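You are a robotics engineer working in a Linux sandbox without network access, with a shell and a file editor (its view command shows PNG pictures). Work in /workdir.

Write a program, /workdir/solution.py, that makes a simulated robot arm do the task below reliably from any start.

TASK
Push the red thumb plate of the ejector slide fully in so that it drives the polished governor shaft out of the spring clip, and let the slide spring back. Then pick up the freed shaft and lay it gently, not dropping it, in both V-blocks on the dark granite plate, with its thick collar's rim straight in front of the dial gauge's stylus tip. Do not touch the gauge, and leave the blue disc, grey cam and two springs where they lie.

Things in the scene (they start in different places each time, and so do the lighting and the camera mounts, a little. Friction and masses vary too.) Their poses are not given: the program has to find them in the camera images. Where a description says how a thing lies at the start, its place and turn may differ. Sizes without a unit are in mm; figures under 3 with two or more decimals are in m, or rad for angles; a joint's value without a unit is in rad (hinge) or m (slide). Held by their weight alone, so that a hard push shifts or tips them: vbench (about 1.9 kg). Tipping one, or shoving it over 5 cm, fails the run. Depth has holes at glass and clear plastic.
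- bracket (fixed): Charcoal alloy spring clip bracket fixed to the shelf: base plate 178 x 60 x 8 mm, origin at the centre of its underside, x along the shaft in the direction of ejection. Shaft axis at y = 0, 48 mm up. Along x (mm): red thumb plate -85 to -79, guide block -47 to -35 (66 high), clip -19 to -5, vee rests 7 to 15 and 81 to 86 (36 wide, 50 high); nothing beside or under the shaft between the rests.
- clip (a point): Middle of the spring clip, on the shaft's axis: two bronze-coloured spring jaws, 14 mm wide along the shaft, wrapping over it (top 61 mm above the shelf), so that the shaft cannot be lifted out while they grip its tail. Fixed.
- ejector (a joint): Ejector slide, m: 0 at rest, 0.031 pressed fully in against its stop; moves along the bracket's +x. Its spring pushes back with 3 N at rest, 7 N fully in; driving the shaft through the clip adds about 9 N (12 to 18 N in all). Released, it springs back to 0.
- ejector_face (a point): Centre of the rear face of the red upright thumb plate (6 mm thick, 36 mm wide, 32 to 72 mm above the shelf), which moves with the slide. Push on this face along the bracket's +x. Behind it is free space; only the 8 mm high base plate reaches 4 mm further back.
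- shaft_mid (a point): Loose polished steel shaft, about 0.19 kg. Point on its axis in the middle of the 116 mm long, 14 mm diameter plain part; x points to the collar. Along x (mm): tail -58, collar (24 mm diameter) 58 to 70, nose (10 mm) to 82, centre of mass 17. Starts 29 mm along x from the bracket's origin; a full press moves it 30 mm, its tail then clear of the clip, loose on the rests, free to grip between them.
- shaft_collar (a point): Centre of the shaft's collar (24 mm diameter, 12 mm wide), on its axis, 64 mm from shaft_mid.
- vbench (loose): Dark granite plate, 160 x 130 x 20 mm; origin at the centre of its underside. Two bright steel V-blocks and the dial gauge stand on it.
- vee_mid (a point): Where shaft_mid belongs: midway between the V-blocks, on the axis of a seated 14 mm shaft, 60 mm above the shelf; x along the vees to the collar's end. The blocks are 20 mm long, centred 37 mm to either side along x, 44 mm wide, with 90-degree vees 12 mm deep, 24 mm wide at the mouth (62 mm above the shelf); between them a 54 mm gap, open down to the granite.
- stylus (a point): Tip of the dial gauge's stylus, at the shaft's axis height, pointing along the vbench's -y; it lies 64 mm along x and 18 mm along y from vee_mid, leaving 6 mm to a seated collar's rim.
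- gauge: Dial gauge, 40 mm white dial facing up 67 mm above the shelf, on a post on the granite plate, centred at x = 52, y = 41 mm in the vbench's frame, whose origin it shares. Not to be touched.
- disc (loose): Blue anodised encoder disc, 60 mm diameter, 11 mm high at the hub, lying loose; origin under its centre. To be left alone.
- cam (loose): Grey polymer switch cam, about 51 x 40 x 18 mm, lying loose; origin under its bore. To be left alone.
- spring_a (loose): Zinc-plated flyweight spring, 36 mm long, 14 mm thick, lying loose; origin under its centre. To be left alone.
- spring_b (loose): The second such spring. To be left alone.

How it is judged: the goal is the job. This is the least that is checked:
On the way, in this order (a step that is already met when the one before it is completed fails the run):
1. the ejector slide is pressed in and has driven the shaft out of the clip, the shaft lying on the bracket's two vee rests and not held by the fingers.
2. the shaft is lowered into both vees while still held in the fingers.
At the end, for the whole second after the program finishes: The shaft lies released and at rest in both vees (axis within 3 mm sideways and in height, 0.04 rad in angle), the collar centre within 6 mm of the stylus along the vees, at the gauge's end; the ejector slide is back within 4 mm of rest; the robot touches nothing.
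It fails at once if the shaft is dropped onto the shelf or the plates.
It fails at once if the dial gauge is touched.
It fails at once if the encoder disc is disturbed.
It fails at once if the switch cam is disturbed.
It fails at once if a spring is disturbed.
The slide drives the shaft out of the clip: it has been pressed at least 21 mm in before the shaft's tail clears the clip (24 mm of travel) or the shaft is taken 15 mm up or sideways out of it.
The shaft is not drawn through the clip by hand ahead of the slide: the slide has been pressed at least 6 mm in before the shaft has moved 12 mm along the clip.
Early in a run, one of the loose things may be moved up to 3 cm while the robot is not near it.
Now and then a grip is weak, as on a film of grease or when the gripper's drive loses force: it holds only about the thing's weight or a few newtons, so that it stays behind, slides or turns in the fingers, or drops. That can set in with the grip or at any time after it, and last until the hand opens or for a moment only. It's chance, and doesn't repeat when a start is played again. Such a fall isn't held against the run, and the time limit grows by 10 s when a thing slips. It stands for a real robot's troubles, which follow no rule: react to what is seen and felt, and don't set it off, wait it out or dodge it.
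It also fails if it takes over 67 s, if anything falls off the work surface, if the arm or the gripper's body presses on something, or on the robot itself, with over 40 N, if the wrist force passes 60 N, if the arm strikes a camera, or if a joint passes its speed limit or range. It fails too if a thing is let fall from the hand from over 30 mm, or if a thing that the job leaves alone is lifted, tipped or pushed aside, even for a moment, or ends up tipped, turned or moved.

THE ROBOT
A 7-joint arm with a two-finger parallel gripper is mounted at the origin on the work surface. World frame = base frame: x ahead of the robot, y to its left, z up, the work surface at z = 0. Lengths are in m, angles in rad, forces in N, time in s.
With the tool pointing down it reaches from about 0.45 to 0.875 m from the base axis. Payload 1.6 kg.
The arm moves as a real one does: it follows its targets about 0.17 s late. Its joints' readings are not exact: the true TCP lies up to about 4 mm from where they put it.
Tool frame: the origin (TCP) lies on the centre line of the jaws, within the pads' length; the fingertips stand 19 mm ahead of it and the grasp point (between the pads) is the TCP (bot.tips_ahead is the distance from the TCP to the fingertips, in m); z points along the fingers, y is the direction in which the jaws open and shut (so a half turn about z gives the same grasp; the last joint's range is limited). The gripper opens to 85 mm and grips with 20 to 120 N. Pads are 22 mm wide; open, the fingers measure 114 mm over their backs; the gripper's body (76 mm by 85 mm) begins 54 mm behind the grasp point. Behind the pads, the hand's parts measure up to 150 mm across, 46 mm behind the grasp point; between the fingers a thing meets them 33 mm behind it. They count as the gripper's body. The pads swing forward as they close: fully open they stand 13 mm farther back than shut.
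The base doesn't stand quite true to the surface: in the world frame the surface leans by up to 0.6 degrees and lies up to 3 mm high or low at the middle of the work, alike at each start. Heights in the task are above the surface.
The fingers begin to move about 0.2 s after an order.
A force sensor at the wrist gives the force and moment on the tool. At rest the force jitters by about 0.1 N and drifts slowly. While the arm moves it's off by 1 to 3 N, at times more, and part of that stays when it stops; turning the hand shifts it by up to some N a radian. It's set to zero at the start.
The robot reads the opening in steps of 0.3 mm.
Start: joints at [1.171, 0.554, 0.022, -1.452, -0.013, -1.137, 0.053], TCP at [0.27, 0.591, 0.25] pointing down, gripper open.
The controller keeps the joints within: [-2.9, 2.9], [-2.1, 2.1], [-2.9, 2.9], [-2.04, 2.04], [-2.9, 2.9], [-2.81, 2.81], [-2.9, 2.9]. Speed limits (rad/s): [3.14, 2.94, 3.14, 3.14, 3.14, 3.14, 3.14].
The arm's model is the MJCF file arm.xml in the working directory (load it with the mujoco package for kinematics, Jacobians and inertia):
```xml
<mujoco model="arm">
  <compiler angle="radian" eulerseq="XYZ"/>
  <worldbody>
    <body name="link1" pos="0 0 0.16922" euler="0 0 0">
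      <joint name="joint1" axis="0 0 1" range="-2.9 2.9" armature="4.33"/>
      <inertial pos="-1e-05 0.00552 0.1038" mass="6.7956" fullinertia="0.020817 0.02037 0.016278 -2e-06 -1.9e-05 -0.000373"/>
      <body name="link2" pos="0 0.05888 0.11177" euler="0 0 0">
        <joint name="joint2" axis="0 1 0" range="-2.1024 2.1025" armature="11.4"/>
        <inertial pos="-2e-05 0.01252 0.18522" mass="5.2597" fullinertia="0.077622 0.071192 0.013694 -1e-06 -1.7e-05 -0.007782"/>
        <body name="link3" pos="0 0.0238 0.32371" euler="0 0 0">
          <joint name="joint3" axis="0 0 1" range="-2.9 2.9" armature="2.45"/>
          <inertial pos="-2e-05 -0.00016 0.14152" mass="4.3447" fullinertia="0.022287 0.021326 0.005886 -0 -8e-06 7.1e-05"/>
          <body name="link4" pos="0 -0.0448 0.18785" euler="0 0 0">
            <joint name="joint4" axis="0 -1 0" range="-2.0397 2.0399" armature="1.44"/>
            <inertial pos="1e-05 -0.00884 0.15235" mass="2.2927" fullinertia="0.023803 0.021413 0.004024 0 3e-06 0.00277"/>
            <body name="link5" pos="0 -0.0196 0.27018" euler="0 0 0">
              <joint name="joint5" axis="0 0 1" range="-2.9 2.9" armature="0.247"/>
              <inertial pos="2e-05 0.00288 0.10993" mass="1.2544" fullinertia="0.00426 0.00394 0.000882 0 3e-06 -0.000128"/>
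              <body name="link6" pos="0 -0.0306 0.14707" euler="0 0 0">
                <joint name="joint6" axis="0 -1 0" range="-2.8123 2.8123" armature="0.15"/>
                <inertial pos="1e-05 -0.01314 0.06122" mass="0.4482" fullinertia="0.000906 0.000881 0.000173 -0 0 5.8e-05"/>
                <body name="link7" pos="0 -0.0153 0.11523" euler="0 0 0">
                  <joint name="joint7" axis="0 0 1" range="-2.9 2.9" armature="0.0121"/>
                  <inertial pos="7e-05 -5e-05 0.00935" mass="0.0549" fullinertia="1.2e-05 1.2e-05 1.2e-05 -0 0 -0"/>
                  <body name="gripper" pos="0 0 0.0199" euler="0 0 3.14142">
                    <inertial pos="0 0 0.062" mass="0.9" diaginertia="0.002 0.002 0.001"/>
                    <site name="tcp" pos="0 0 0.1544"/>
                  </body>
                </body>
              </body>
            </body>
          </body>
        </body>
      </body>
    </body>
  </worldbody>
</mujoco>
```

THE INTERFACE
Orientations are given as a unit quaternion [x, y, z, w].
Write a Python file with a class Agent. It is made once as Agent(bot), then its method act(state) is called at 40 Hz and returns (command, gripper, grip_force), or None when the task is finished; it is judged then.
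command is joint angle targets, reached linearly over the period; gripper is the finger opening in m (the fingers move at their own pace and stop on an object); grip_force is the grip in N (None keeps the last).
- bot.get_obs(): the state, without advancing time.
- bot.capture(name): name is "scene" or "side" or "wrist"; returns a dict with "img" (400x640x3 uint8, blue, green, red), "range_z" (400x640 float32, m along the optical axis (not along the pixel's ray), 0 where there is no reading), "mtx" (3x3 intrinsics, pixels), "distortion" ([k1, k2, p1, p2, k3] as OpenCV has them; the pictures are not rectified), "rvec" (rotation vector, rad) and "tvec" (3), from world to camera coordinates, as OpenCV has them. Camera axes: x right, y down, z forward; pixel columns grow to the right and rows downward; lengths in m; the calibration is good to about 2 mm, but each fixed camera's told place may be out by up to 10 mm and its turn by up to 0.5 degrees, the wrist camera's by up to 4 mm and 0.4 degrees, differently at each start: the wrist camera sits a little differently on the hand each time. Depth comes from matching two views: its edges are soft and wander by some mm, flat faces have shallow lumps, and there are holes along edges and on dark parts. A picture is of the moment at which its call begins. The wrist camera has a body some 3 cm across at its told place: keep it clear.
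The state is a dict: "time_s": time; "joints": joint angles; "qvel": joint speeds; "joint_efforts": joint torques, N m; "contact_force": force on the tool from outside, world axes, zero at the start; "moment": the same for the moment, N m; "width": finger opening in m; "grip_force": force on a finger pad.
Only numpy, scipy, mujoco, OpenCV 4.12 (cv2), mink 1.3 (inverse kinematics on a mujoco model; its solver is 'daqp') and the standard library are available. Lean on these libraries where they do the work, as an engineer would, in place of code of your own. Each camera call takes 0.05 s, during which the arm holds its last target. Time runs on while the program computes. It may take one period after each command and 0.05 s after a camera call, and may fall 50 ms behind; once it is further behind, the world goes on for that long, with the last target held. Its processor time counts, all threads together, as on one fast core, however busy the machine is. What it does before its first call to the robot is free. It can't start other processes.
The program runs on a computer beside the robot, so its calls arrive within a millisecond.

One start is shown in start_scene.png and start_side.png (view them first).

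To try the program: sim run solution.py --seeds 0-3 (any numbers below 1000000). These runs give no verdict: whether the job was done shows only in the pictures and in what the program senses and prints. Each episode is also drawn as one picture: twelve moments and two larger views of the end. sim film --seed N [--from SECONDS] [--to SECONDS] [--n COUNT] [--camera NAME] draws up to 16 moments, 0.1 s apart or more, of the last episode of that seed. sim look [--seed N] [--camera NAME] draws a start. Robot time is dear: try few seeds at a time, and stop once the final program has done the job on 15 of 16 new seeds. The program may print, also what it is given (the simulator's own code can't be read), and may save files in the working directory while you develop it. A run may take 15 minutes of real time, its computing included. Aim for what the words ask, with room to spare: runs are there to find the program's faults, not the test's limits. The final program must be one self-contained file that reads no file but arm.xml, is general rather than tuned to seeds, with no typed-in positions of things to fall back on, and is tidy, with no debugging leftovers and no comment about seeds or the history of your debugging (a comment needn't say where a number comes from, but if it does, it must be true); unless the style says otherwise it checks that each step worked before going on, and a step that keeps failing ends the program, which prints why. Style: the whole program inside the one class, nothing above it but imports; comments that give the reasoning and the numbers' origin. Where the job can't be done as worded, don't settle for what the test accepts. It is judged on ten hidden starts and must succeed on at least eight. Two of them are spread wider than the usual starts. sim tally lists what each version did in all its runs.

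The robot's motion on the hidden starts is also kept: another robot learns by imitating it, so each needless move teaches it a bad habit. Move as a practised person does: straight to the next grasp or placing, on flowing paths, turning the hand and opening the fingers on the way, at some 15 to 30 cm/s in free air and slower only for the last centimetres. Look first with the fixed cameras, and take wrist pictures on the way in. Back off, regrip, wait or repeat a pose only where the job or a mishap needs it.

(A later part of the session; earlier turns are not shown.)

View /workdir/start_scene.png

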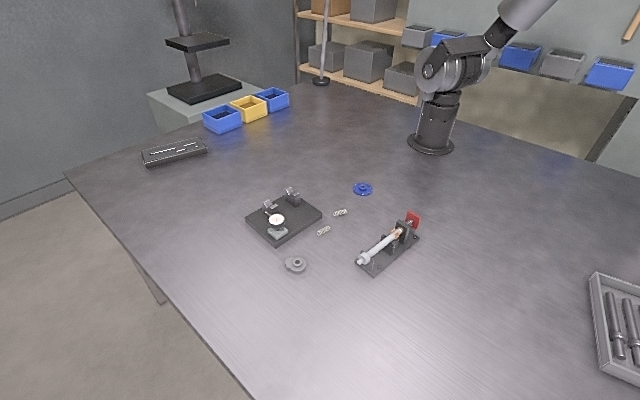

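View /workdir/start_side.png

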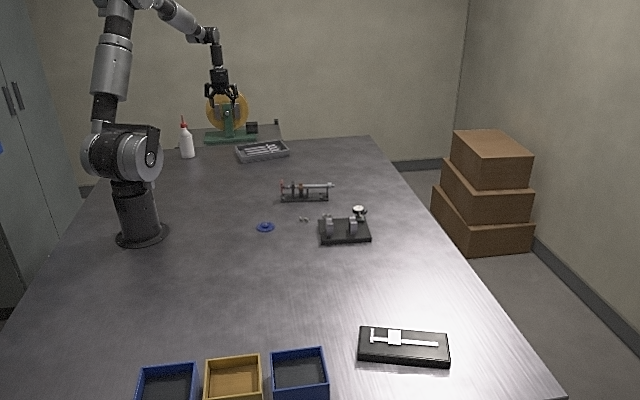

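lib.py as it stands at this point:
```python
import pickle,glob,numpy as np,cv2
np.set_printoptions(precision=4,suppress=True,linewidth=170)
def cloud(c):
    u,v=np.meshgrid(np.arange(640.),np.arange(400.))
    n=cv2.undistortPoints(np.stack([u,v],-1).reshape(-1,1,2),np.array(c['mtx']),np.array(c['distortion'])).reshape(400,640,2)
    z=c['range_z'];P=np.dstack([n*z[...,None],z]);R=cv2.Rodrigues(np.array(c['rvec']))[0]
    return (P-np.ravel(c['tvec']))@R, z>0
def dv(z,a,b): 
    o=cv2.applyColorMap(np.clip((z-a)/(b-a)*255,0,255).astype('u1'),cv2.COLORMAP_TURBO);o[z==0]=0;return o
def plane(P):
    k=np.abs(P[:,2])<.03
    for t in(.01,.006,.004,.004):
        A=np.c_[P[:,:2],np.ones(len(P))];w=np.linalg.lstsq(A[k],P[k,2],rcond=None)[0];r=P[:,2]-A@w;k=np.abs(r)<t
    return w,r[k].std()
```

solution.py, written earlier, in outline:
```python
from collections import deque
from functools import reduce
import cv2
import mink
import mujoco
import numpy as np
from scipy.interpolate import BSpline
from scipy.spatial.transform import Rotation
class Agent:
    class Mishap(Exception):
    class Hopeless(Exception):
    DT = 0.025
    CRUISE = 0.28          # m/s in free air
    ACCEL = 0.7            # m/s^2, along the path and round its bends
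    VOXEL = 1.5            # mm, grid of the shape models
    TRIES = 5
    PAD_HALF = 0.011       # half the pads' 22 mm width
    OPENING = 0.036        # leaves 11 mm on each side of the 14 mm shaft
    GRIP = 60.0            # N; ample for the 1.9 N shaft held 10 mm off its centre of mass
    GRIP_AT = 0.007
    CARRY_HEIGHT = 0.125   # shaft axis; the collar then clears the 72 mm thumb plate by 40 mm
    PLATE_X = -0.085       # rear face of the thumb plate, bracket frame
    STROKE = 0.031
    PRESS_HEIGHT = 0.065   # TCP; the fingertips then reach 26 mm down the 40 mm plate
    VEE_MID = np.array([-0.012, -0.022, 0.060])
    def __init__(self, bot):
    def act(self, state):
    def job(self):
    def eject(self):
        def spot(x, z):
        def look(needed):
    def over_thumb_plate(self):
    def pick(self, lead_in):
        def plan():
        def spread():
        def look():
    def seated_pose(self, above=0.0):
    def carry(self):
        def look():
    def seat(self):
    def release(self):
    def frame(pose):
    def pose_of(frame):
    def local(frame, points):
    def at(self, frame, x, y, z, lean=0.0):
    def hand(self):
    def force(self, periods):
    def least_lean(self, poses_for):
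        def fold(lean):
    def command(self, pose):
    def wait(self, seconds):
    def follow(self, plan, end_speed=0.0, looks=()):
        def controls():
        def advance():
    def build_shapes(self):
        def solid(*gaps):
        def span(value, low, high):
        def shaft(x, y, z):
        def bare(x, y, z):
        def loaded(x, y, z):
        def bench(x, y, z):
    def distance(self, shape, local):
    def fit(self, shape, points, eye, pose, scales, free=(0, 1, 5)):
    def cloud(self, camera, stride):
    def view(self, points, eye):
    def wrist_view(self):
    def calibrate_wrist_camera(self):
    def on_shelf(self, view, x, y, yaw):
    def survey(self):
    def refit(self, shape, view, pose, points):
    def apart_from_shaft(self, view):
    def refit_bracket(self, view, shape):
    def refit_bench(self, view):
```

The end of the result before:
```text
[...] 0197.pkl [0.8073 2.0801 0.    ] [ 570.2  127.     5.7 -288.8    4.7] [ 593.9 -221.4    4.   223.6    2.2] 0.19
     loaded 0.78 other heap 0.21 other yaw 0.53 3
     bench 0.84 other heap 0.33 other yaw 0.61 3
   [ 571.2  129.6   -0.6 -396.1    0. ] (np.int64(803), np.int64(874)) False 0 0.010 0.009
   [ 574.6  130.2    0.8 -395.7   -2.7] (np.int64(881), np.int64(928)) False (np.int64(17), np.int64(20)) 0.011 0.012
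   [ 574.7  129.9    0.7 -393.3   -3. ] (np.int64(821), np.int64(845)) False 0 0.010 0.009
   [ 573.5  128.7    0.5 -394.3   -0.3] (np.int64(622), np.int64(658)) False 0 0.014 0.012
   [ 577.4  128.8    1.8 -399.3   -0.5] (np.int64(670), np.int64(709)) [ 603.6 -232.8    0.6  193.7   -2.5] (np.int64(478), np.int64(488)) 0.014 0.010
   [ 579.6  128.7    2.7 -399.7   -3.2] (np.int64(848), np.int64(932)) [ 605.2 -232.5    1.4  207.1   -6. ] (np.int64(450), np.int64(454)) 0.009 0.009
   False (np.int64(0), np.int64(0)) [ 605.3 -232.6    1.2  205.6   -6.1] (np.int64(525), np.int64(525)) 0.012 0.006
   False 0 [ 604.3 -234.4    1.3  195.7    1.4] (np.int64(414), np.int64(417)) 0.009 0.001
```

```bash
cd /workdir; cat > devtail.py <<'E'

import pickle, time, sys
Base=Agent
class Spy:
    def __init__(s,bot,a): s.b=bot;s.a=a;s.caps=[];s.tips_ahead=bot.tips_ahead
    def get_obs(s): return s.b.get_obs()
    def capture(s,n):
        c=s.b.capture(n);s.caps.append((n,c,s.a.state));return c
class Agent(Base):
    def __init__(s,bot):
        Base.__init__(s,Spy(bot,s));s.log=[];s.tag='%d'%(time.time_ns()//1000%10**11);s.ph=None
    def phase(s):
        g=s.script;o=[]
        while g is not None and g.gi_frame is not None:o.append(g.gi_code.co_name);g=g.gi_yieldfrom
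        return '/'.join(o[1:])
    def act(s,st):
        try:r=Base.act(s,st)
        except Exception as e:
            import traceback;print(traceback.format_exc());r=None
        ph=s.phase()
        s.log.append(dict(st=st,pose=s.pose.copy(),hand=s.hand(),ph=ph,op=s.opening,br=s.bracket,be=s.bench,sh=s.shaft,held=s.held,q=s.arm.q.copy()))
        if r is None:
            print('log',s.tag,'t %.1f'%st['time_s']);pickle.dump(dict(log=s.log,caps=s.bot.caps,shift=s.camera_shift),open('data/r_%s.pkl'%s.tag,'wb'))
        return r
E
cat > go.sh <<'E'
#!/bin/bash
cat solution.py devtail.py $2 > dev.py; sim run dev.py --seeds $1
E
chmod +x go.sh; ./go.sh 0-1
cat > show.py <<'E'
from lib import *
import sys
from solution import Agent as A
d=pickle.load(open(glob.glob('data/r_*%s*'%sys.argv[1])[0],'rb'));t0,t1,k=float(sys.argv[2]),float(sys.argv[3]),int(sys.argv[4])
np.set_printoptions(precision=1,formatter={'float':lambda v:'%6.1f'%v})
for l in [l for l in d['log'] if t0<=l['st']['time_s']<=t1][::k]:
    F=l['be'] if l['ph'].split('/')[-1] in('seat','release') or any(w in l['ph'] for w in('carry','seat','release')) else l['br'];st=l['st']
    print('%.3f'%st['time_s'],l['ph'][-16:].ljust(16),A.local(F,l['pose'][:3])*1e3,A.local(F,l['hand'][:3,3])*1e3,st['contact_force']@F[:3,:3],'w%.1f g%.0f'%(st['width']*1e3,st['grip_force']),'' if l['held'] is None else A.pose_of(l['held'])*1e3)
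print([(n[:2],round(st['time_s'],2)) for n,c,st in d['caps']])
ims=[c['img'] for n,c,st in d['caps'] if n=='wrist'][1:]
ims=[(255*(i/255)**.7).astype('u1') for i in ims];ims+=[ims[0]*0]*(-len(ims)%3)
cv2.imwrite('a.png',np.vstack([np.hstack(ims[i:i+3]) for i in range(0,len(ims),3)]))
E
```

```text
seed 0: ran (16.17 s, 0.07 s of it while the program computed)
  peaks (forces smoothed over 0.04 s; joint_speed as a share of its limit): {'wrist_N': 23.44, 'joint_speed': 0.3}
  printed:
    [ 0.00040474  0.00048984 -0.00012471 -0.01291847  0.00392527] 0.99860529986053
    log 14654919328 t 14.8
seed 1: ran (17.95 s, 0.07 s of it while the program computed)
  peaks (forces smoothed over 0.04 s; joint_speed as a share of its limit): {'wrist_N': 24.5, 'joint_speed': 0.31}
  printed:
    [ 3.24550793e-04  3.12978794e-05 -2.12387506e-04 -8.41141350e-04
      3.80566992e-03] 0.9987405541561712
    log 14654939863 t 16.6
seed 0 drawn, picture: /workdir/pics/film_12_0.png
seed 1 drawn, picture: /workdir/pics/film_12_1.png
2 run
```

```bash
cd /workdir; python3 show.py 919328 0 20 3
```

View /workdir/pics/film_12_0.png

View /workdir/a.png

```text
0.000 eject/follow     [-459.9  312.3  241.0] [-460.3  312.4  241.0] [   0.0    0.0    0.0] w85.5 g0 
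0.250 eject/follow     [-456.6  311.2  240.7] [-460.2  312.4  241.1] [   0.1    0.2   -0.1] w85.5 g0 
0.325 eject/follow     [-450.0  309.0  240.2] [-459.6  311.9  241.5] [  -0.5   -0.2    0.4] w85.5 g0 
0.400 eject/follow     [-440.1  305.6  239.4] [-456.6  311.2  241.7] [  -0.0   -0.1    0.2] w82.9 g0 
0.475 eject/follow     [-427.1  300.7  238.3] [-452.7  310.1  241.2] [  -0.3    0.4   -0.4] w73.2 g0 
0.550 eject/follow     [-411.0  294.3  236.9] [-445.1  306.9  239.4] [  -1.0    0.5   -1.2] w62.6 g0 
0.625 eject/follow     [-394.0  286.9  235.4] [-433.2  302.5  237.8] [  -1.3    0.3   -0.6] w51.5 g0 
0.700 eject/follow     [-377.3  279.0  233.8] [-417.9  296.7  236.7] [  -0.6   -0.1   -0.2] w40.0 g0 
0.775 eject/follow     [-360.9  270.6  232.2] [-401.2  289.9  235.6] [  -0.8   -0.0    0.6] w28.3 g0 
0.850 eject/follow     [-344.8  261.8  230.6] [-384.4  282.4  234.3] [   1.6   -0.5    0.0] w16.3 g0 
0.925 eject/follow     [-329.0  252.4  228.8] [-367.9  274.3  232.7] [   1.2   -0.1   -1.2] w4.6 g0 
1.000 eject/follow     [-313.6  242.6  227.1] [-351.6  265.7  231.1] [   1.3    0.4   -1.0] w0.0 g0 
1.075 eject/follow     [-298.5  232.4  225.2] [-335.7  256.6  229.4] [   1.0    0.9   -0.1] w0.0 g0 
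1.150 eject/follow     [-283.8  221.6  223.3] [-320.1  247.0  227.7] [   2.4    0.3   -0.3] w0.0 g0 
1.225 eject/follow     [-269.4  210.5  221.3] [-304.8  236.9  225.9] [   2.4    0.1   -0.4] w0.0 g0 
1.300 eject/follow     [-255.5  198.9  219.3] [-289.9  226.4  224.0] [   1.3   -0.6   -0.6] w0.0 g0 
1.375 eject/follow     [-242.0  186.9  217.1] [-275.4  215.4  222.1] [   2.0    0.9   -1.5] w0.0 g0 
1.450 eject/follow     [-229.0  174.4  214.8] [-261.3  204.0  220.0] [   3.1   -1.2   -0.5] w0.0 g0 
1.525 eject/follow     [-216.4  161.6  212.4] [-247.7  192.1  217.9] [   2.2   -0.1    0.0] w0.0 g0 
1.600 eject/follow     [-204.2  148.4  209.9] [-234.4  179.9  215.7] [   2.9    0.6   -0.4] w0.0 g0 
1.675 eject/follow     [-192.6  134.9  207.3] [-221.6  167.2  213.4] [   3.3   -1.2   -0.5] w0.0 g0 
1.750 eject/follow     [-181.5  121.0  204.4] [-209.3  154.2  210.9] [   3.2   -0.0   -1.0] w0.0 g0 
1.825 eject/follow     [-170.9  106.8  201.4] [-197.4  140.8  208.3] [   3.8   -0.7   -0.2] w0.0 g0 
1.900 eject/follow     [-160.9   92.3  198.1] [-186.1  127.1  205.6] [   4.6   -1.3   -0.5] w0.0 g0 
1.975 eject/follow     [-144.3   65.2  197.1] [-173.0  110.1  209.5] [   4.5   -2.0   -0.5] w0.0 g0 
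2.100 eject/follow     [-137.2   52.6  190.7] [-156.3   85.4  204.0] [   4.1   -2.1    0.3] w0.0 g0 
2.175 eject/follow     [-131.1   40.8  185.3] [-147.7   71.9  199.5] [   3.7   -2.3   -0.4] w0.0 g0 
2.250 eject/follow     [-125.9   29.9  180.4] [-140.0   58.6  193.8] [   5.0   -2.4    0.1] w0.0 g0 
2.325 eject/follow     [-121.7   20.4  175.8] [-133.5   46.1  188.5] [   4.7   -1.9   -0.5] w0.0 g0 
2.400 eject/follow     [-118.4   12.3  171.1] [-127.8   34.8  183.7] [   4.9   -2.8   -1.4] w0.0 g0 
2.475 eject/follow     [-116.1    6.0  166.1] [-123.1   24.8  179.2] [   4.5   -3.0   -0.9] w0.0 g0 
2.550 eject/follow     [-114.7    1.7  160.8] [-119.4   16.2  174.3] [   5.1   -3.2   -0.7] w0.0 g0 
2.625 eject/follow     [-114.5    0.0  154.8] [-116.8    9.3  169.2] [   5.3   -3.7   -0.8] w0.0 g0 
2.700 eject/follow     [-115.5    0.0  141.0] [-115.2    4.3  163.7] [   4.8   -3.2   -1.3] w0.0 g0 
2.825 eject/follow     [-117.9    0.2  120.4] [-116.8    1.4  150.8] [   4.7   -3.2   -0.3] w0.0 g0 
2.900 eject/follow     [-118.0    0.1  105.8] [-117.1    1.0  140.6] [   5.5   -3.4    0.2] w0.0 g0 
2.975 eject/follow     [-118.1    0.0   93.1] [-117.2    0.8  127.1] [   5.2   -3.1   -0.6] w0.0 g0 
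3.050 eject/follow     [-117.8    0.0   82.3] [-117.6    0.3  112.7] [   5.5   -3.9   -0.3] w0.0 g0 
3.125 eject/follow     [-115.7    0.0   73.6] [-117.9   -0.1   99.1] [   4.9   -3.3   -1.5] w0.0 g0 
3.200 eject/follow     [-111.3    0.1   67.8] [-117.9   -0.2   87.3] [   4.4   -3.8   -1.2] w0.0 g0 
3.275 eject/follow     [-106.1    0.1   65.4] [-116.6   -0.3   77.9] [   4.9   -2.8   -0.5] w0.0 g0 
3.350 eject/follow     [-102.2    0.0   65.0] [-114.0   -0.9   70.9] [   4.5   -4.2   -1.1] w0.0 g0 
3.425 eject            [ -99.8   -0.0   65.0] [-109.3   -0.7   67.1] [   4.7   -3.5   -1.0] w0.0 g0 
3.500 eject            [ -96.4   -0.0   65.0] [-104.9   -0.2   65.6] [   4.8   -2.8   -1.2] w0.0 g0 
3.575 eject            [ -93.0    0.0   65.0] [-101.0    0.2   65.4] [   4.8   -3.4   -1.1] w0.0 g0 
3.650 eject            [ -89.6   -0.0   65.0] [ -97.5    0.2   65.6] [   4.6   -3.4   -1.2] w0.0 g0 
3.725 eject            [ -86.3   -0.0   65.0] [ -95.7    0.1   65.6] [  -2.6   -1.9    1.8] w-0.0 g4 
3.800 eject            [ -82.9   -0.0   65.0] [ -93.4    0.1   65.5] [  -2.2   -3.3    5.5] w-0.0 g4 
3.875 eject            [ -79.5    0.0   65.0] [ -90.2    0.1   65.5] [  -2.5   -3.1    4.8] w-0.0 g4 
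3.950 eject            [ -76.1   -0.0   65.0] [ -87.0    0.1   65.5] [  -3.4   -2.9    4.9] w-0.0 g4 
4.025 eject            [ -73.1   -0.0   65.0] [ -83.7    0.1   65.5] [  -3.9   -2.4    5.4] w-0.0 g5 
4.100 eject            [ -70.9   -0.0   65.0] [ -80.5    0.1   65.5] [  -3.7   -3.0    5.6] w-0.0 g5 
4.175 eject            [ -69.4   -0.0   65.0] [ -77.5    0.2   65.5] [  -4.1   -2.8    6.3] w-0.0 g5 
4.250 eject            [ -68.3   -0.0   65.0] [ -75.1    0.2   65.5] [  -3.9   -2.8    7.0] w-0.0 g5 
4.325 eject            [ -67.5   -0.0   65.0] [ -73.1    0.2   65.5] [  -4.1   -3.0    5.8] w-0.0 g5 
4.400 eject            [ -67.0   -0.0   65.0] [ -71.4    0.2   65.5] [  -2.4   -3.7    4.9] w-0.0 g4 
4.475 eject            [ -66.5   -0.0   65.0] [ -70.2    0.2   65.5] [  -1.9   -3.0    4.7] w-0.0 g4 
4.550 eject            [ -66.1   -0.0   65.0] [ -69.5    0.2   65.5] [  -2.0   -3.0    5.0] w-0.0 g4 
4.625 eject            [ -65.6    0.0   65.0] [ -69.0    0.2   65.5] [  -2.2   -3.5    4.8] w-0.0 g4 
4.700 eject            [ -65.2   -0.0   65.0] [ -68.5    0.2   65.5] [  -2.5   -3.3    4.8] w-0.0 g4 
4.775 eject            [ -64.7   -0.0   65.0] [ -68.1    0.2   65.5] [  -2.4   -3.6    4.7] w-0.0 g4 
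4.850 eject            [ -64.3   -0.0   65.0] [ -67.6    0.2   65.5] [  -2.2   -3.5    4.5] w-0.0 g4 
4.925 eject            [ -63.8   -0.0   65.0] [ -67.2    0.2   65.5] [  -2.4   -3.2    4.6] w-0.0 g4 
5.000 eject            [ -63.4   -0.0   65.0] [ -66.8    0.2   65.5] [  -2.6   -3.3    4.6] w-0.0 g4 
5.075 eject            [ -62.9    0.0   65.0] [ -66.3    0.2   65.5] [  -2.4   -3.5    4.5] w-0.0 g4 
5.150 eject            [ -62.5   -0.0   65.0] [ -66.0    0.2   65.5] [  -4.1   -3.0    5.1] w-0.0 g5 
5.225 eject            [ -62.0   -0.0   65.0] [ -66.0    0.2   65.5] [  -4.8   -2.8    6.0] w-0.0 g5 
5.300 eject            [ -61.6    0.0   65.0] [ -66.0    0.2   65.5] [  -5.8   -2.6    6.6] w-0.0 g6 
5.375 eject            [ -61.1    0.0   65.0] [ -66.0    0.2   65.5] [  -7.0   -2.5    7.5] w-0.0 g6 
5.450 eject            [ -60.7   -0.0   65.0] [ -65.9    0.2   65.5] [  -8.1   -2.6    8.3] w-0.0 g7 
5.525 eject            [ -60.2   -0.0   65.0] [ -65.9    0.1   65.5] [  -9.0   -2.8    9.0] w-0.0 g8 
5.600 eject            [ -59.8   -0.0   65.0] [ -65.9    0.1   65.5] [ -10.2   -2.7    9.6] w-0.0 g8 
5.675 eject            [ -59.3   -0.0   65.0] [ -65.9    0.1   65.5] [ -11.0   -2.4   10.5] w-0.0 g9 
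5.750 eject            [ -58.9   -0.0   65.0] [ -65.8    0.1   65.5] [ -12.1   -2.4   11.1] w-0.0 g9 
5.825 eject            [ -58.4    0.0   65.0] [ -65.8    0.1   65.5] [ -13.3   -2.3   11.8] w-0.0 g10 
5.900 pick/follow      [ -61.0    0.1   65.5] [ -65.8    0.1   65.5] [ -14.3   -2.3   12.7] w-0.0 g11 
5.975 pick/follow      [ -67.4    0.4   67.0] [ -65.8    0.1   65.5] [ -14.1   -2.4   12.9] w-0.0 g11 
6.050 pick/follow      [ -77.4    0.6   69.9] [ -66.0    0.1   65.5] [  -8.2   -2.1   10.2] w-0.0 g7 
6.125 pick/follow      [ -89.7    0.6   75.1] [ -67.8    0.2   65.8] [  -0.1   -3.1   -2.9] w0.0 g3 
6.200 pick/follow      [ -99.5    0.3   81.8] [ -75.2   -0.3   67.4] [   1.1   -2.7   -4.2] w0.0 g2 
6.275 pick/follow      [-105.6    0.1   89.6] [ -85.4   -0.4   71.7] [   1.0   -3.5   -3.5] w0.0 g1 
6.350 pick/follow      [-107.9    0.0   98.0] [ -94.5   -0.0   78.6] [   2.0   -3.9   -2.0] w0.0 g1 
6.425 pick/follow      [-107.0    0.2  105.2] [ -99.9    0.9   87.3] [   3.9   -3.4   -1.2] w0.0 g0 
6.500 pick/follow      [-101.8    0.9  112.1] [-103.7    1.2   95.9] [   3.7   -3.9   -0.9] w0.0 g0 
6.575 pick/follow      [ -91.2    2.4  118.2] [-105.1    1.1  103.2] [   3.8   -3.5   -0.8] w0.0 g0 
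6.650 pick/follow      [ -63.2    5.2  125.3] [-102.5    1.6  109.7] [   4.6   -3.4   -1.0] w0.0 g0 
6.725 pick/follow      [ -42.9    6.4  127.7] [ -93.1    3.3  116.1] [   3.6   -3.3   -0.8] w0.0 g0 
6.800 pick/follow      [ -22.6    6.8  129.0] [ -73.9    6.0  122.9] [   4.4   -3.6   -0.6] w0.0 g0 
6.875 pick/follow      [  -3.8    6.6  129.5] [ -52.7    7.9  127.3] [   5.7   -3.1    1.0] w2.6 g0 
6.950 pick/follow      [  13.1    5.9  129.1] [ -32.4    8.4  129.2] [   4.7   -3.4    0.4] w13.4 g0 
7.025 pick/follow      [  28.1    4.8  127.9] [ -13.4    8.2  129.9] [   5.5   -3.8   -0.2] w24.6 g0 
7.100 pick/follow      [  41.1    3.6  125.8] [   4.2    7.6  129.8] [   5.2   -2.7    0.6] w35.2 g0 
7.175 pick/follow      [  51.8    2.4  122.5] [  19.9    6.6  129.0] [   4.6   -2.8    0.2] w36.0 g0 
7.250 pick/follow      [  62.1    1.1  116.0] [  33.5    5.1  127.2] [   4.8   -3.3   -0.9] w36.0 g0 
7.375 pick/follow      [  65.6   -1.1  107.1] [  52.5    0.5  121.3] [   6.0   -2.9   -0.0] w36.0 g0 
7.450 pick/follow      [  65.2   -0.8   96.7] [  59.4   -0.8  116.1] [   5.2   -3.1   -0.0] w36.0 g0 
7.525 pick/follow      [  65.0   -0.7   84.2] [  63.1   -1.1  109.5] [   5.5   -2.9    0.4] w36.0 g0 
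7.600 pick/follow      [  64.9   -0.8   73.6] [  65.1   -0.4  100.9] [   5.4   -2.9   -0.1] w36.0 g0 
7.675 pick/follow      [  64.8   -0.8   64.8] [  65.6   -0.2   90.1] [   4.3   -3.5   -0.1] w36.0 g0 
7.750 pick/follow      [  64.7   -0.9   58.0] [  65.1   -0.6   78.8] [   4.5   -3.4    0.0] w36.0 g0 
7.825 pick/follow      [  64.7   -0.9   53.0] [  64.6   -0.9   68.9] [   4.9   -3.0   -0.7] w36.0 g0 
7.900 pick/follow      [  64.7   -0.9   49.8] [  64.5   -1.1   61.1] [   4.8   -2.7   -0.0] w36.0 g0 
7.975 pick/follow      [  64.7   -1.0   48.3] [  64.5   -1.1   55.5] [   4.7   -3.7   -0.4] w36.0 g0 
8.050 pick/follow      [  64.7   -1.0   47.9] [  64.6   -1.1   51.8] [   5.0   -2.8   -0.6] w36.0 g0 
8.125 pick/wait        [  64.7   -1.0   47.9] [  64.6   -1.0   49.7] [   4.8   -3.2   -0.1] w36.0 g0 
8.200 pick/wait        [  64.7   -1.0   47.9] [  64.8   -1.0   48.9] [   5.0   -3.3   -0.1] w36.0 g0 
8.275 pick/wait        [  64.7   -1.0   47.9] [  64.9   -0.9   48.7] [   5.0   -3.3    0.0] w36.0 g0 
8.350 pick/wait        [  64.7   -1.0   47.9] [  64.9   -0.8   48.6] [   4.9   -3.6    0.5] w36.0 g0 
8.425 pick/wait        [  64.7   -1.0   47.9] [  64.9   -0.9   48.5] [   5.0   -3.5    0.1] w30.0 g0 
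8.500 pick/wait        [  64.7   -1.0   47.9] [  64.9   -0.9   48.4] [   5.1   -3.2    0.1] w18.9 g0 
8.575 pick/wait        [  64.7   -1.0   47.9] [  65.0   -1.4   48.3] [   5.5   -4.8    4.3] w12.0 g58 
8.650 pick/wait        [  64.7   -1.0   47.9] [  65.0   -1.5   48.3] [   4.7   -3.4    4.4] w12.0 g58 
8.725 pick/wait        [  64.7   -1.0   47.9] [  65.0   -1.5   48.3] [   4.7   -3.3    4.5] w12.0 g58 
8.800 pick/wait        [  64.7   -1.0   47.9] [  65.0   -1.5   48.3] [   4.7   -3.4    4.6] w12.0 g58 
8.875 pick/wait        [  64.7   -1.0   47.9] [  65.0   -1.5   48.3] [   4.6   -3.5    4.8] w12.0 g58 
8.950 pick/wait        [  64.7   -1.0   47.9] [  65.0   -1.5   48.3] [   4.2   -3.3    6.7] w12.0 g59 
9.025 carry/follow     [ 114.1  309.0   45.9] [ 114.1  308.3   43.7] [   1.6   -5.3    6.7] w12.0 g59 [  -7.4    0.5   -0.4   -0.2    0.6]
9.100 carry/follow     [ 114.1  309.0   52.5] [ 114.1  308.3   43.7] [   1.6   -5.1    6.6] w12.0 g59 [  -7.4    0.5   -0.4   -0.2    0.6]
9.175 carry/follow     [ 114.1  309.0   63.0] [ 113.6  308.4   44.2] [   2.7   -5.4   -2.3] w12.0 g58 [  -7.4    0.5   -0.4   -0.2    0.6]
9.250 carry/follow     [ 114.0  309.1   76.0] [ 111.8  308.6   47.8] [   1.9   -5.7   -3.0] w12.0 g58 [  -7.4    0.5   -0.4   -0.2    0.6]
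9.325 carry/follow     [ 114.0  309.2   87.3] [ 111.7  308.8   56.6] [   2.5   -5.5   -3.2] w12.0 g58 [  -7.4    0.5   -0.4   -0.2    0.6]
9.400 carry/follow     [ 114.0  309.2   96.8] [ 113.0  308.8   69.2] [   1.2   -5.7   -1.5] w12.0 g58 [  -7.4    0.5   -0.4   -0.2    0.6]
9.475 carry/follow     [ 114.0  309.3  104.3] [ 114.1  308.9   82.2] [   2.5   -6.3   -1.3] w12.0 g58 [  -7.4    0.5   -0.4   -0.2    0.6]
9.550 carry/follow     [ 114.0  309.2  110.0] [ 114.6  309.0   93.1] [   2.3   -5.6   -1.9] w12.0 g58 [  -7.4    0.5   -0.4   -0.2    0.6]
9.625 carry/follow     [ 113.7  306.0  115.5] [ 114.6  309.0  101.5] [   3.3   -5.8   -1.3] w12.0 g58 [  -7.4    0.5   -0.4   -0.2    0.6]
9.700 carry/follow     [ 113.0  297.5  120.6] [ 114.3  309.0  107.7] [   2.5   -5.2   -2.2] w12.0 g58 [  -7.4    0.5   -0.4   -0.2    0.6]
9.775 carry/follow     [ 111.8  284.6  124.9] [ 113.8  306.8  112.9] [   2.2   -4.8   -2.1] w12.0 g58 [  -7.4    0.5   -0.4   -0.2    0.6]
9.850 carry/follow     [ 109.8  267.7  128.4] [ 113.2  300.5  117.7] [   2.4   -4.5   -1.5] w12.0 g58 [  -7.4    0.5   -0.4   -0.2    0.6]
9.925 carry/follow     [ 106.9  248.1  131.2] [ 112.3  289.8  122.3] [   2.4   -4.1   -2.6] w12.0 g58 [  -7.4    0.5   -0.4   -0.2    0.6]
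10.000 carry/follow     [ 103.3  228.5  133.2] [ 110.7  274.9  126.2] [   2.6   -3.6   -2.7] w12.0 g58 [  -7.4    0.5   -0.4   -0.2    0.6]
10.075 carry/follow     [  99.2  208.9  134.7] [ 108.3  257.1  129.4] [   2.7   -3.7   -2.3] w12.0 g58 [  -7.4    0.5   -0.4   -0.2    0.6]
10.150 carry/follow     [  94.4  189.5  135.8] [ 105.1  238.0  131.8] [   3.0   -3.8   -2.7] w12.0 g58 [  -7.4    0.5   -0.4   -0.2    0.6]
10.225 carry/follow     [  89.1  170.3  136.6] [ 101.3  218.5  133.5] [   1.4   -3.6   -1.7] w12.0 g58 [  -7.4    0.5   -0.4   -0.2    0.6]
10.300 carry/follow     [  83.1  151.2  137.2] [  96.8  199.0  134.8] [   2.7   -5.3   -1.4] w12.0 g58 [  -7.4    0.5   -0.4   -0.2    0.6]
10.375 carry/follow     [  76.6  132.2  137.6] [  91.7  179.7  135.8] [   2.6   -4.9   -2.7] w12.0 g58 [  -7.4    0.5   -0.4   -0.2    0.6]
10.450 carry/follow     [  69.4  113.5  137.8] [  86.0  160.5  136.5] [   2.6   -3.4   -2.6] w12.0 g58 [  -7.4    0.5   -0.4   -0.2    0.6]
10.525 carry/follow     [  61.7   95.1  137.9] [  79.7  141.5  137.0] [   2.5   -4.8   -1.3] w12.0 g58 [  -7.4    0.5   -0.4   -0.2    0.6]
10.650 carry/follow     [  40.8   75.2  140.0] [  57.0  124.0  140.8] [   3.0   -5.4   -1.2] w12.0 g58 [  -5.9    0.4   -0.6   -0.4    6.2]
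10.725 carry/follow     [  34.5   55.1  138.5] [  50.4  105.7  141.1] [   3.2   -3.8   -2.0] w12.0 g58 [  -5.9    0.4   -0.6   -0.4    6.2]
10.800 carry/follow     [  27.7   38.2  137.2] [  44.1   85.8  141.5] [   1.3   -4.7   -1.5] w12.0 g58 [  -5.9    0.4   -0.6   -0.4    6.2]
10.875 carry/follow     [  20.9   23.8  135.9] [  37.9   65.6  140.6] [   2.2   -4.5   -2.2] w12.0 g58 [  -5.9    0.4   -0.6   -0.4    6.2]
10.950 carry/follow     [  12.4    7.9  134.0] [  30.9   47.4  139.1] [   3.7   -4.8   -2.2] w12.0 g58 [  -5.9    0.4   -0.6   -0.4    6.2]
11.075 carry/follow     [   4.6   -4.4  131.2] [  18.1   22.6  135.7] [   2.0   -4.3   -3.2] w12.0 g58 [  -5.9    0.3   -0.6    2.4    6.5]
11.150 carry/follow     [   0.4  -11.9  129.3] [  12.2   11.1  134.4] [   1.9   -3.2   -2.7] w12.0 g58 [  -5.9    0.3   -0.6    2.4    6.5]
11.225 carry/follow     [  -3.0  -17.5  126.8] [   7.0    0.9  133.0] [   2.6   -3.1   -1.9] w12.0 g58 [  -5.9    0.3   -0.6    2.4    6.5]
11.300 carry/follow     [  -5.2  -21.1  123.6] [   2.4   -7.5  131.2] [   1.8   -3.7   -1.5] w12.0 g58 [  -5.9    0.3   -0.6    2.4    6.5]
11.375 carry/follow     [  -5.8  -22.1  119.2] [  -1.3  -14.2  129.0] [   2.1   -3.8   -1.8] w12.0 g58 [  -5.9    0.3   -0.6    2.4    6.5]
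11.450 carry/follow     [  -5.8  -22.2  111.0] [  -3.2  -19.0  126.3] [   2.2   -3.7   -2.5] w12.0 g58 [  -5.9    0.3   -0.6    2.4    6.5]
11.525 carry/follow     [  -5.9  -22.2   95.8] [  -3.9  -21.5  122.1] [   2.3   -3.3   -1.7] w12.0 g58 [  -5.9    0.3   -0.6    2.4    6.5]
11.650 carry/follow     [  -6.3  -21.7   83.3] [  -5.3  -20.8  107.5] [   3.0   -3.3   -1.2] w12.0 g58 [  -5.9    0.2   -0.7    3.1    5.4]
11.725 carry/follow     [  -6.1  -22.0   76.3] [  -5.9  -20.5   97.0] [   2.5   -3.5   -1.3] w12.0 g58 [  -5.9    0.2   -0.7    3.1    5.4]
11.800 carry/follow     [  -6.1  -22.1   71.1] [  -5.9  -20.6   87.2] [   2.7   -2.7   -2.2] w12.0 g58 [  -5.9    0.2   -0.7    3.1    5.4]
11.875 carry/follow     [  -6.1  -22.2   67.7] [  -6.0  -20.8   79.1] [   2.1   -3.4   -2.6] w12.0 g58 [  -5.9    0.2   -0.7    3.1    5.4]
11.950 carry/follow     [  -6.1  -22.2   66.1] [  -6.1  -21.1   73.1] [   3.4   -3.5   -2.8] w12.0 g58 [  -5.9    0.2   -0.7    3.1    5.4]
12.025 seat             [  -6.1  -22.2   65.6] [  -6.0  -21.4   69.2] [   2.3   -3.6   -2.8] w12.0 g58 [  -5.9    0.2   -0.7    3.1    5.4]
12.100 seat             [  -6.1  -22.2   65.2] [  -5.9  -21.6   67.1] [   2.4   -3.0   -2.4] w12.0 g58 [  -5.9    0.2   -0.7    3.1    5.4]
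12.175 seat             [  -6.1  -22.2   64.7] [  -5.7  -21.8   66.3] [   2.5   -3.0   -2.3] w12.0 g58 [  -5.9    0.2   -0.7    3.1    5.4]
12.250 seat             [  -6.1  -22.2   64.3] [  -5.6  -21.9   65.9] [   2.6   -2.6   -2.0] w12.0 g58 [  -5.9    0.2   -0.7    3.1    5.4]
12.325 seat             [  -6.1  -22.2   63.8] [  -5.5  -21.9   65.5] [   2.4   -2.4   -2.0] w12.0 g58 [  -5.9    0.2   -0.7    3.1    5.4]
12.400 seat             [  -6.1  -22.2   63.4] [  -5.6  -22.0   65.0] [   2.1   -2.4   -2.0] w12.0 g58 [  -5.9    0.2   -0.7    3.1    5.4]
12.475 seat             [  -6.1  -22.2   62.9] [  -5.8  -22.2   64.4] [   2.3   -2.6   -1.7] w12.0 g58 [  -5.9    0.2   -0.7    3.1    5.4]
12.550 seat             [  -6.1  -22.2   62.5] [  -5.9  -22.2   63.8] [   2.7   -2.7   -1.8] w12.0 g58 [  -5.9    0.2   -0.7    3.1    5.4]
12.625 seat             [  -6.1  -22.2   62.0] [  -6.0  -22.2   63.2] [   2.7   -2.7   -2.0] w12.0 g58 [  -5.9    0.2   -0.7    3.1    5.4]
12.700 seat             [  -6.1  -22.2   61.6] [  -6.0  -22.2   62.7] [   2.7   -2.9   -2.1] w12.0 g58 [  -5.9    0.2   -0.7    3.1    5.4]
12.775 seat             [  -6.1  -22.2   61.1] [  -6.0  -22.2   62.2] [   2.7   -2.6   -2.1] w12.0 g58 [  -5.9    0.2   -0.7    3.1    5.4]
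12.850 seat             [  -6.1  -22.2   60.7] [  -6.0  -22.2   61.8] [   2.6   -2.8   -1.9] w12.0 g58 [  -5.9    0.2   -0.7    3.1    5.4]
12.925 seat             [  -6.1  -22.2   60.2] [  -6.1  -22.2   61.3] [   2.7   -3.1   -2.0] w12.0 g58 [  -5.9    0.2   -0.7    3.1    5.4]
13.000 seat             [  -6.1  -22.2   59.8] [  -6.1  -22.2   60.9] [   2.8   -3.2   -1.9] w12.0 g58 [  -5.9    0.2   -0.7    3.1    5.4]
13.075 seat             [  -6.1  -22.2   59.3] [  -6.0  -22.3   60.5] [   2.8   -3.3    0.9] w12.0 g59 [  -5.9    0.2   -0.7    3.1    5.4]
13.150 release/wait     [  -6.1  -22.2   59.0] [  -6.0  -22.5   60.4] [   2.8   -2.8    3.0] w12.0 g59 [  -5.9    0.2   -0.7    3.1    5.4]
13.225 release/wait     [  -6.1  -22.2   59.0] [  -6.0  -22.5   60.3] [   2.0   -1.8    8.3] w12.0 g60 [  -5.9    0.2   -0.7    3.1    5.4]
13.300 release/wait     [  -6.1  -22.2   59.0] [  -5.9  -22.5   60.3] [   1.6   -1.5    8.6] w12.0 g60 [  -5.9    0.2   -0.7    3.1    5.4]
13.375 release/wait     [  -6.1  -22.2   59.0] [  -5.9  -22.5   60.1] [   2.8   -2.6   -0.1] w14.3 g0 [  -5.9    0.2   -0.7    3.1    5.4]
13.450 release/wait     [  -6.1  -22.2   59.0] [  -5.8  -22.6   59.5] [   2.3   -2.4    0.5] w25.2 g0 [  -5.9    0.2   -0.7    3.1    5.4]
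13.525 release/wait     [  -6.1  -22.2   59.0] [  -6.1  -22.4   59.0] [   2.3   -2.6    0.2] w35.5 g0 [  -5.9    0.2   -0.7    3.1    5.4]
13.600 release/wait     [  -6.1  -22.2   59.0] [  -6.2  -22.4   58.9] [   2.3   -2.7    0.1] w36.0 g0 [  -5.9    0.2   -0.7    3.1    5.4]
13.675 release/wait     [  -6.1  -22.2   59.0] [  -6.2  -22.4   58.8] [   2.4   -2.7    0.1] w36.0 g0 [  -5.9    0.2   -0.7    3.1    5.4]
13.750 release/follow   [  -6.1  -22.2   59.4] [  -6.2  -22.4   58.8] [   2.2   -2.7    0.1] w36.0 g0 [  -5.9    0.2   -0.7    3.1    5.4]
13.825 release/follow   [  -6.1  -22.2   63.4] [  -6.2  -22.4   58.8] [   2.4   -2.8    0.1] w36.0 g0 [  -5.9    0.2   -0.7    3.1    5.4]
13.900 release/follow   [  -6.0  -22.2   71.3] [  -6.2  -22.4   58.9] [   2.4   -3.0   -0.2] w36.0 g0 [  -5.9    0.2   -0.7    3.1    5.4]
13.975 release/follow   [  -6.0  -22.2   83.1] [  -7.2  -21.7   60.6] [   1.7   -2.7    0.5] w36.0 g0 [  -5.9    0.2   -0.7    3.1    5.4]
14.050 release/follow   [  -5.9  -22.1   96.6] [  -7.8  -21.2   66.4] [   2.1   -2.2   -1.0] w36.0 g0 [  -5.9    0.2   -0.7    3.1    5.4]
14.125 release/follow   [  -5.9  -22.1  108.2] [  -7.3  -21.5   77.1] [   2.6   -2.4   -0.6] w36.0 g0 [  -5.9    0.2   -0.7    3.1    5.4]
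14.200 release/follow   [  -5.8  -22.1  117.9] [  -6.3  -22.0   90.5] [   2.4   -2.6   -0.2] w36.0 g0 [  -5.9    0.2   -0.7    3.1    5.4]
14.275 release/follow   [  -5.8  -22.0  125.7] [  -5.5  -22.4  103.6] [   2.5   -3.5    0.0] w36.0 g0 [  -5.9    0.2   -0.7    3.1    5.4]
14.350 release/follow   [  -5.8  -22.0  131.7] [  -5.3  -22.5  114.4] [   2.9   -2.8    0.1] w36.0 g0 [  -5.9    0.2   -0.7    3.1    5.4]
14.425 release/follow   [  -5.7  -22.0  135.7] [  -5.4  -22.5  122.8] [   2.2   -2.9   -0.1] w36.0 g0 [  -5.9    0.2   -0.7    3.1    5.4]
14.500 release/follow   [  -5.7  -22.0  138.0] [  -5.5  -22.3  129.0] [   2.7   -2.3    0.7] w36.0 g0 [  -5.9    0.2   -0.7    3.1    5.4]
14.575 release/follow   [  -5.7  -22.0  138.9] [  -5.6  -22.2  133.4] [   2.4   -3.1    0.2] w36.0 g0 [  -5.9    0.2   -0.7    3.1    5.4]
14.650 release/wait     [  -5.7  -22.0  139.0] [  -5.7  -22.1  136.2] [   2.5   -3.1   -0.2] w36.0 g0 [  -5.9    0.2   -0.7    3.1    5.4]
14.725 release/wait     [  -5.7  -22.0  139.0] [  -5.8  -22.1  137.7] [   2.3   -3.0   -0.2] w36.0 g0 [  -5.9    0.2   -0.7    3.1    5.4]
14.800 release/wait     [  -5.7  -22.0  139.0] [  -5.9  -22.0  138.2] [   2.5   -2.9   -0.3] w36.0 g0 [  -5.9    0.2   -0.7    3.1    5.4]
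[('wr', 0.0), ('sc', 0.0), ('wr', 1.98), ('wr', 2.73), ('wr', 7.28), ('wr', 10.57), ('wr', 10.97), ('wr', 11.55), ('wr', 14.82)]
```

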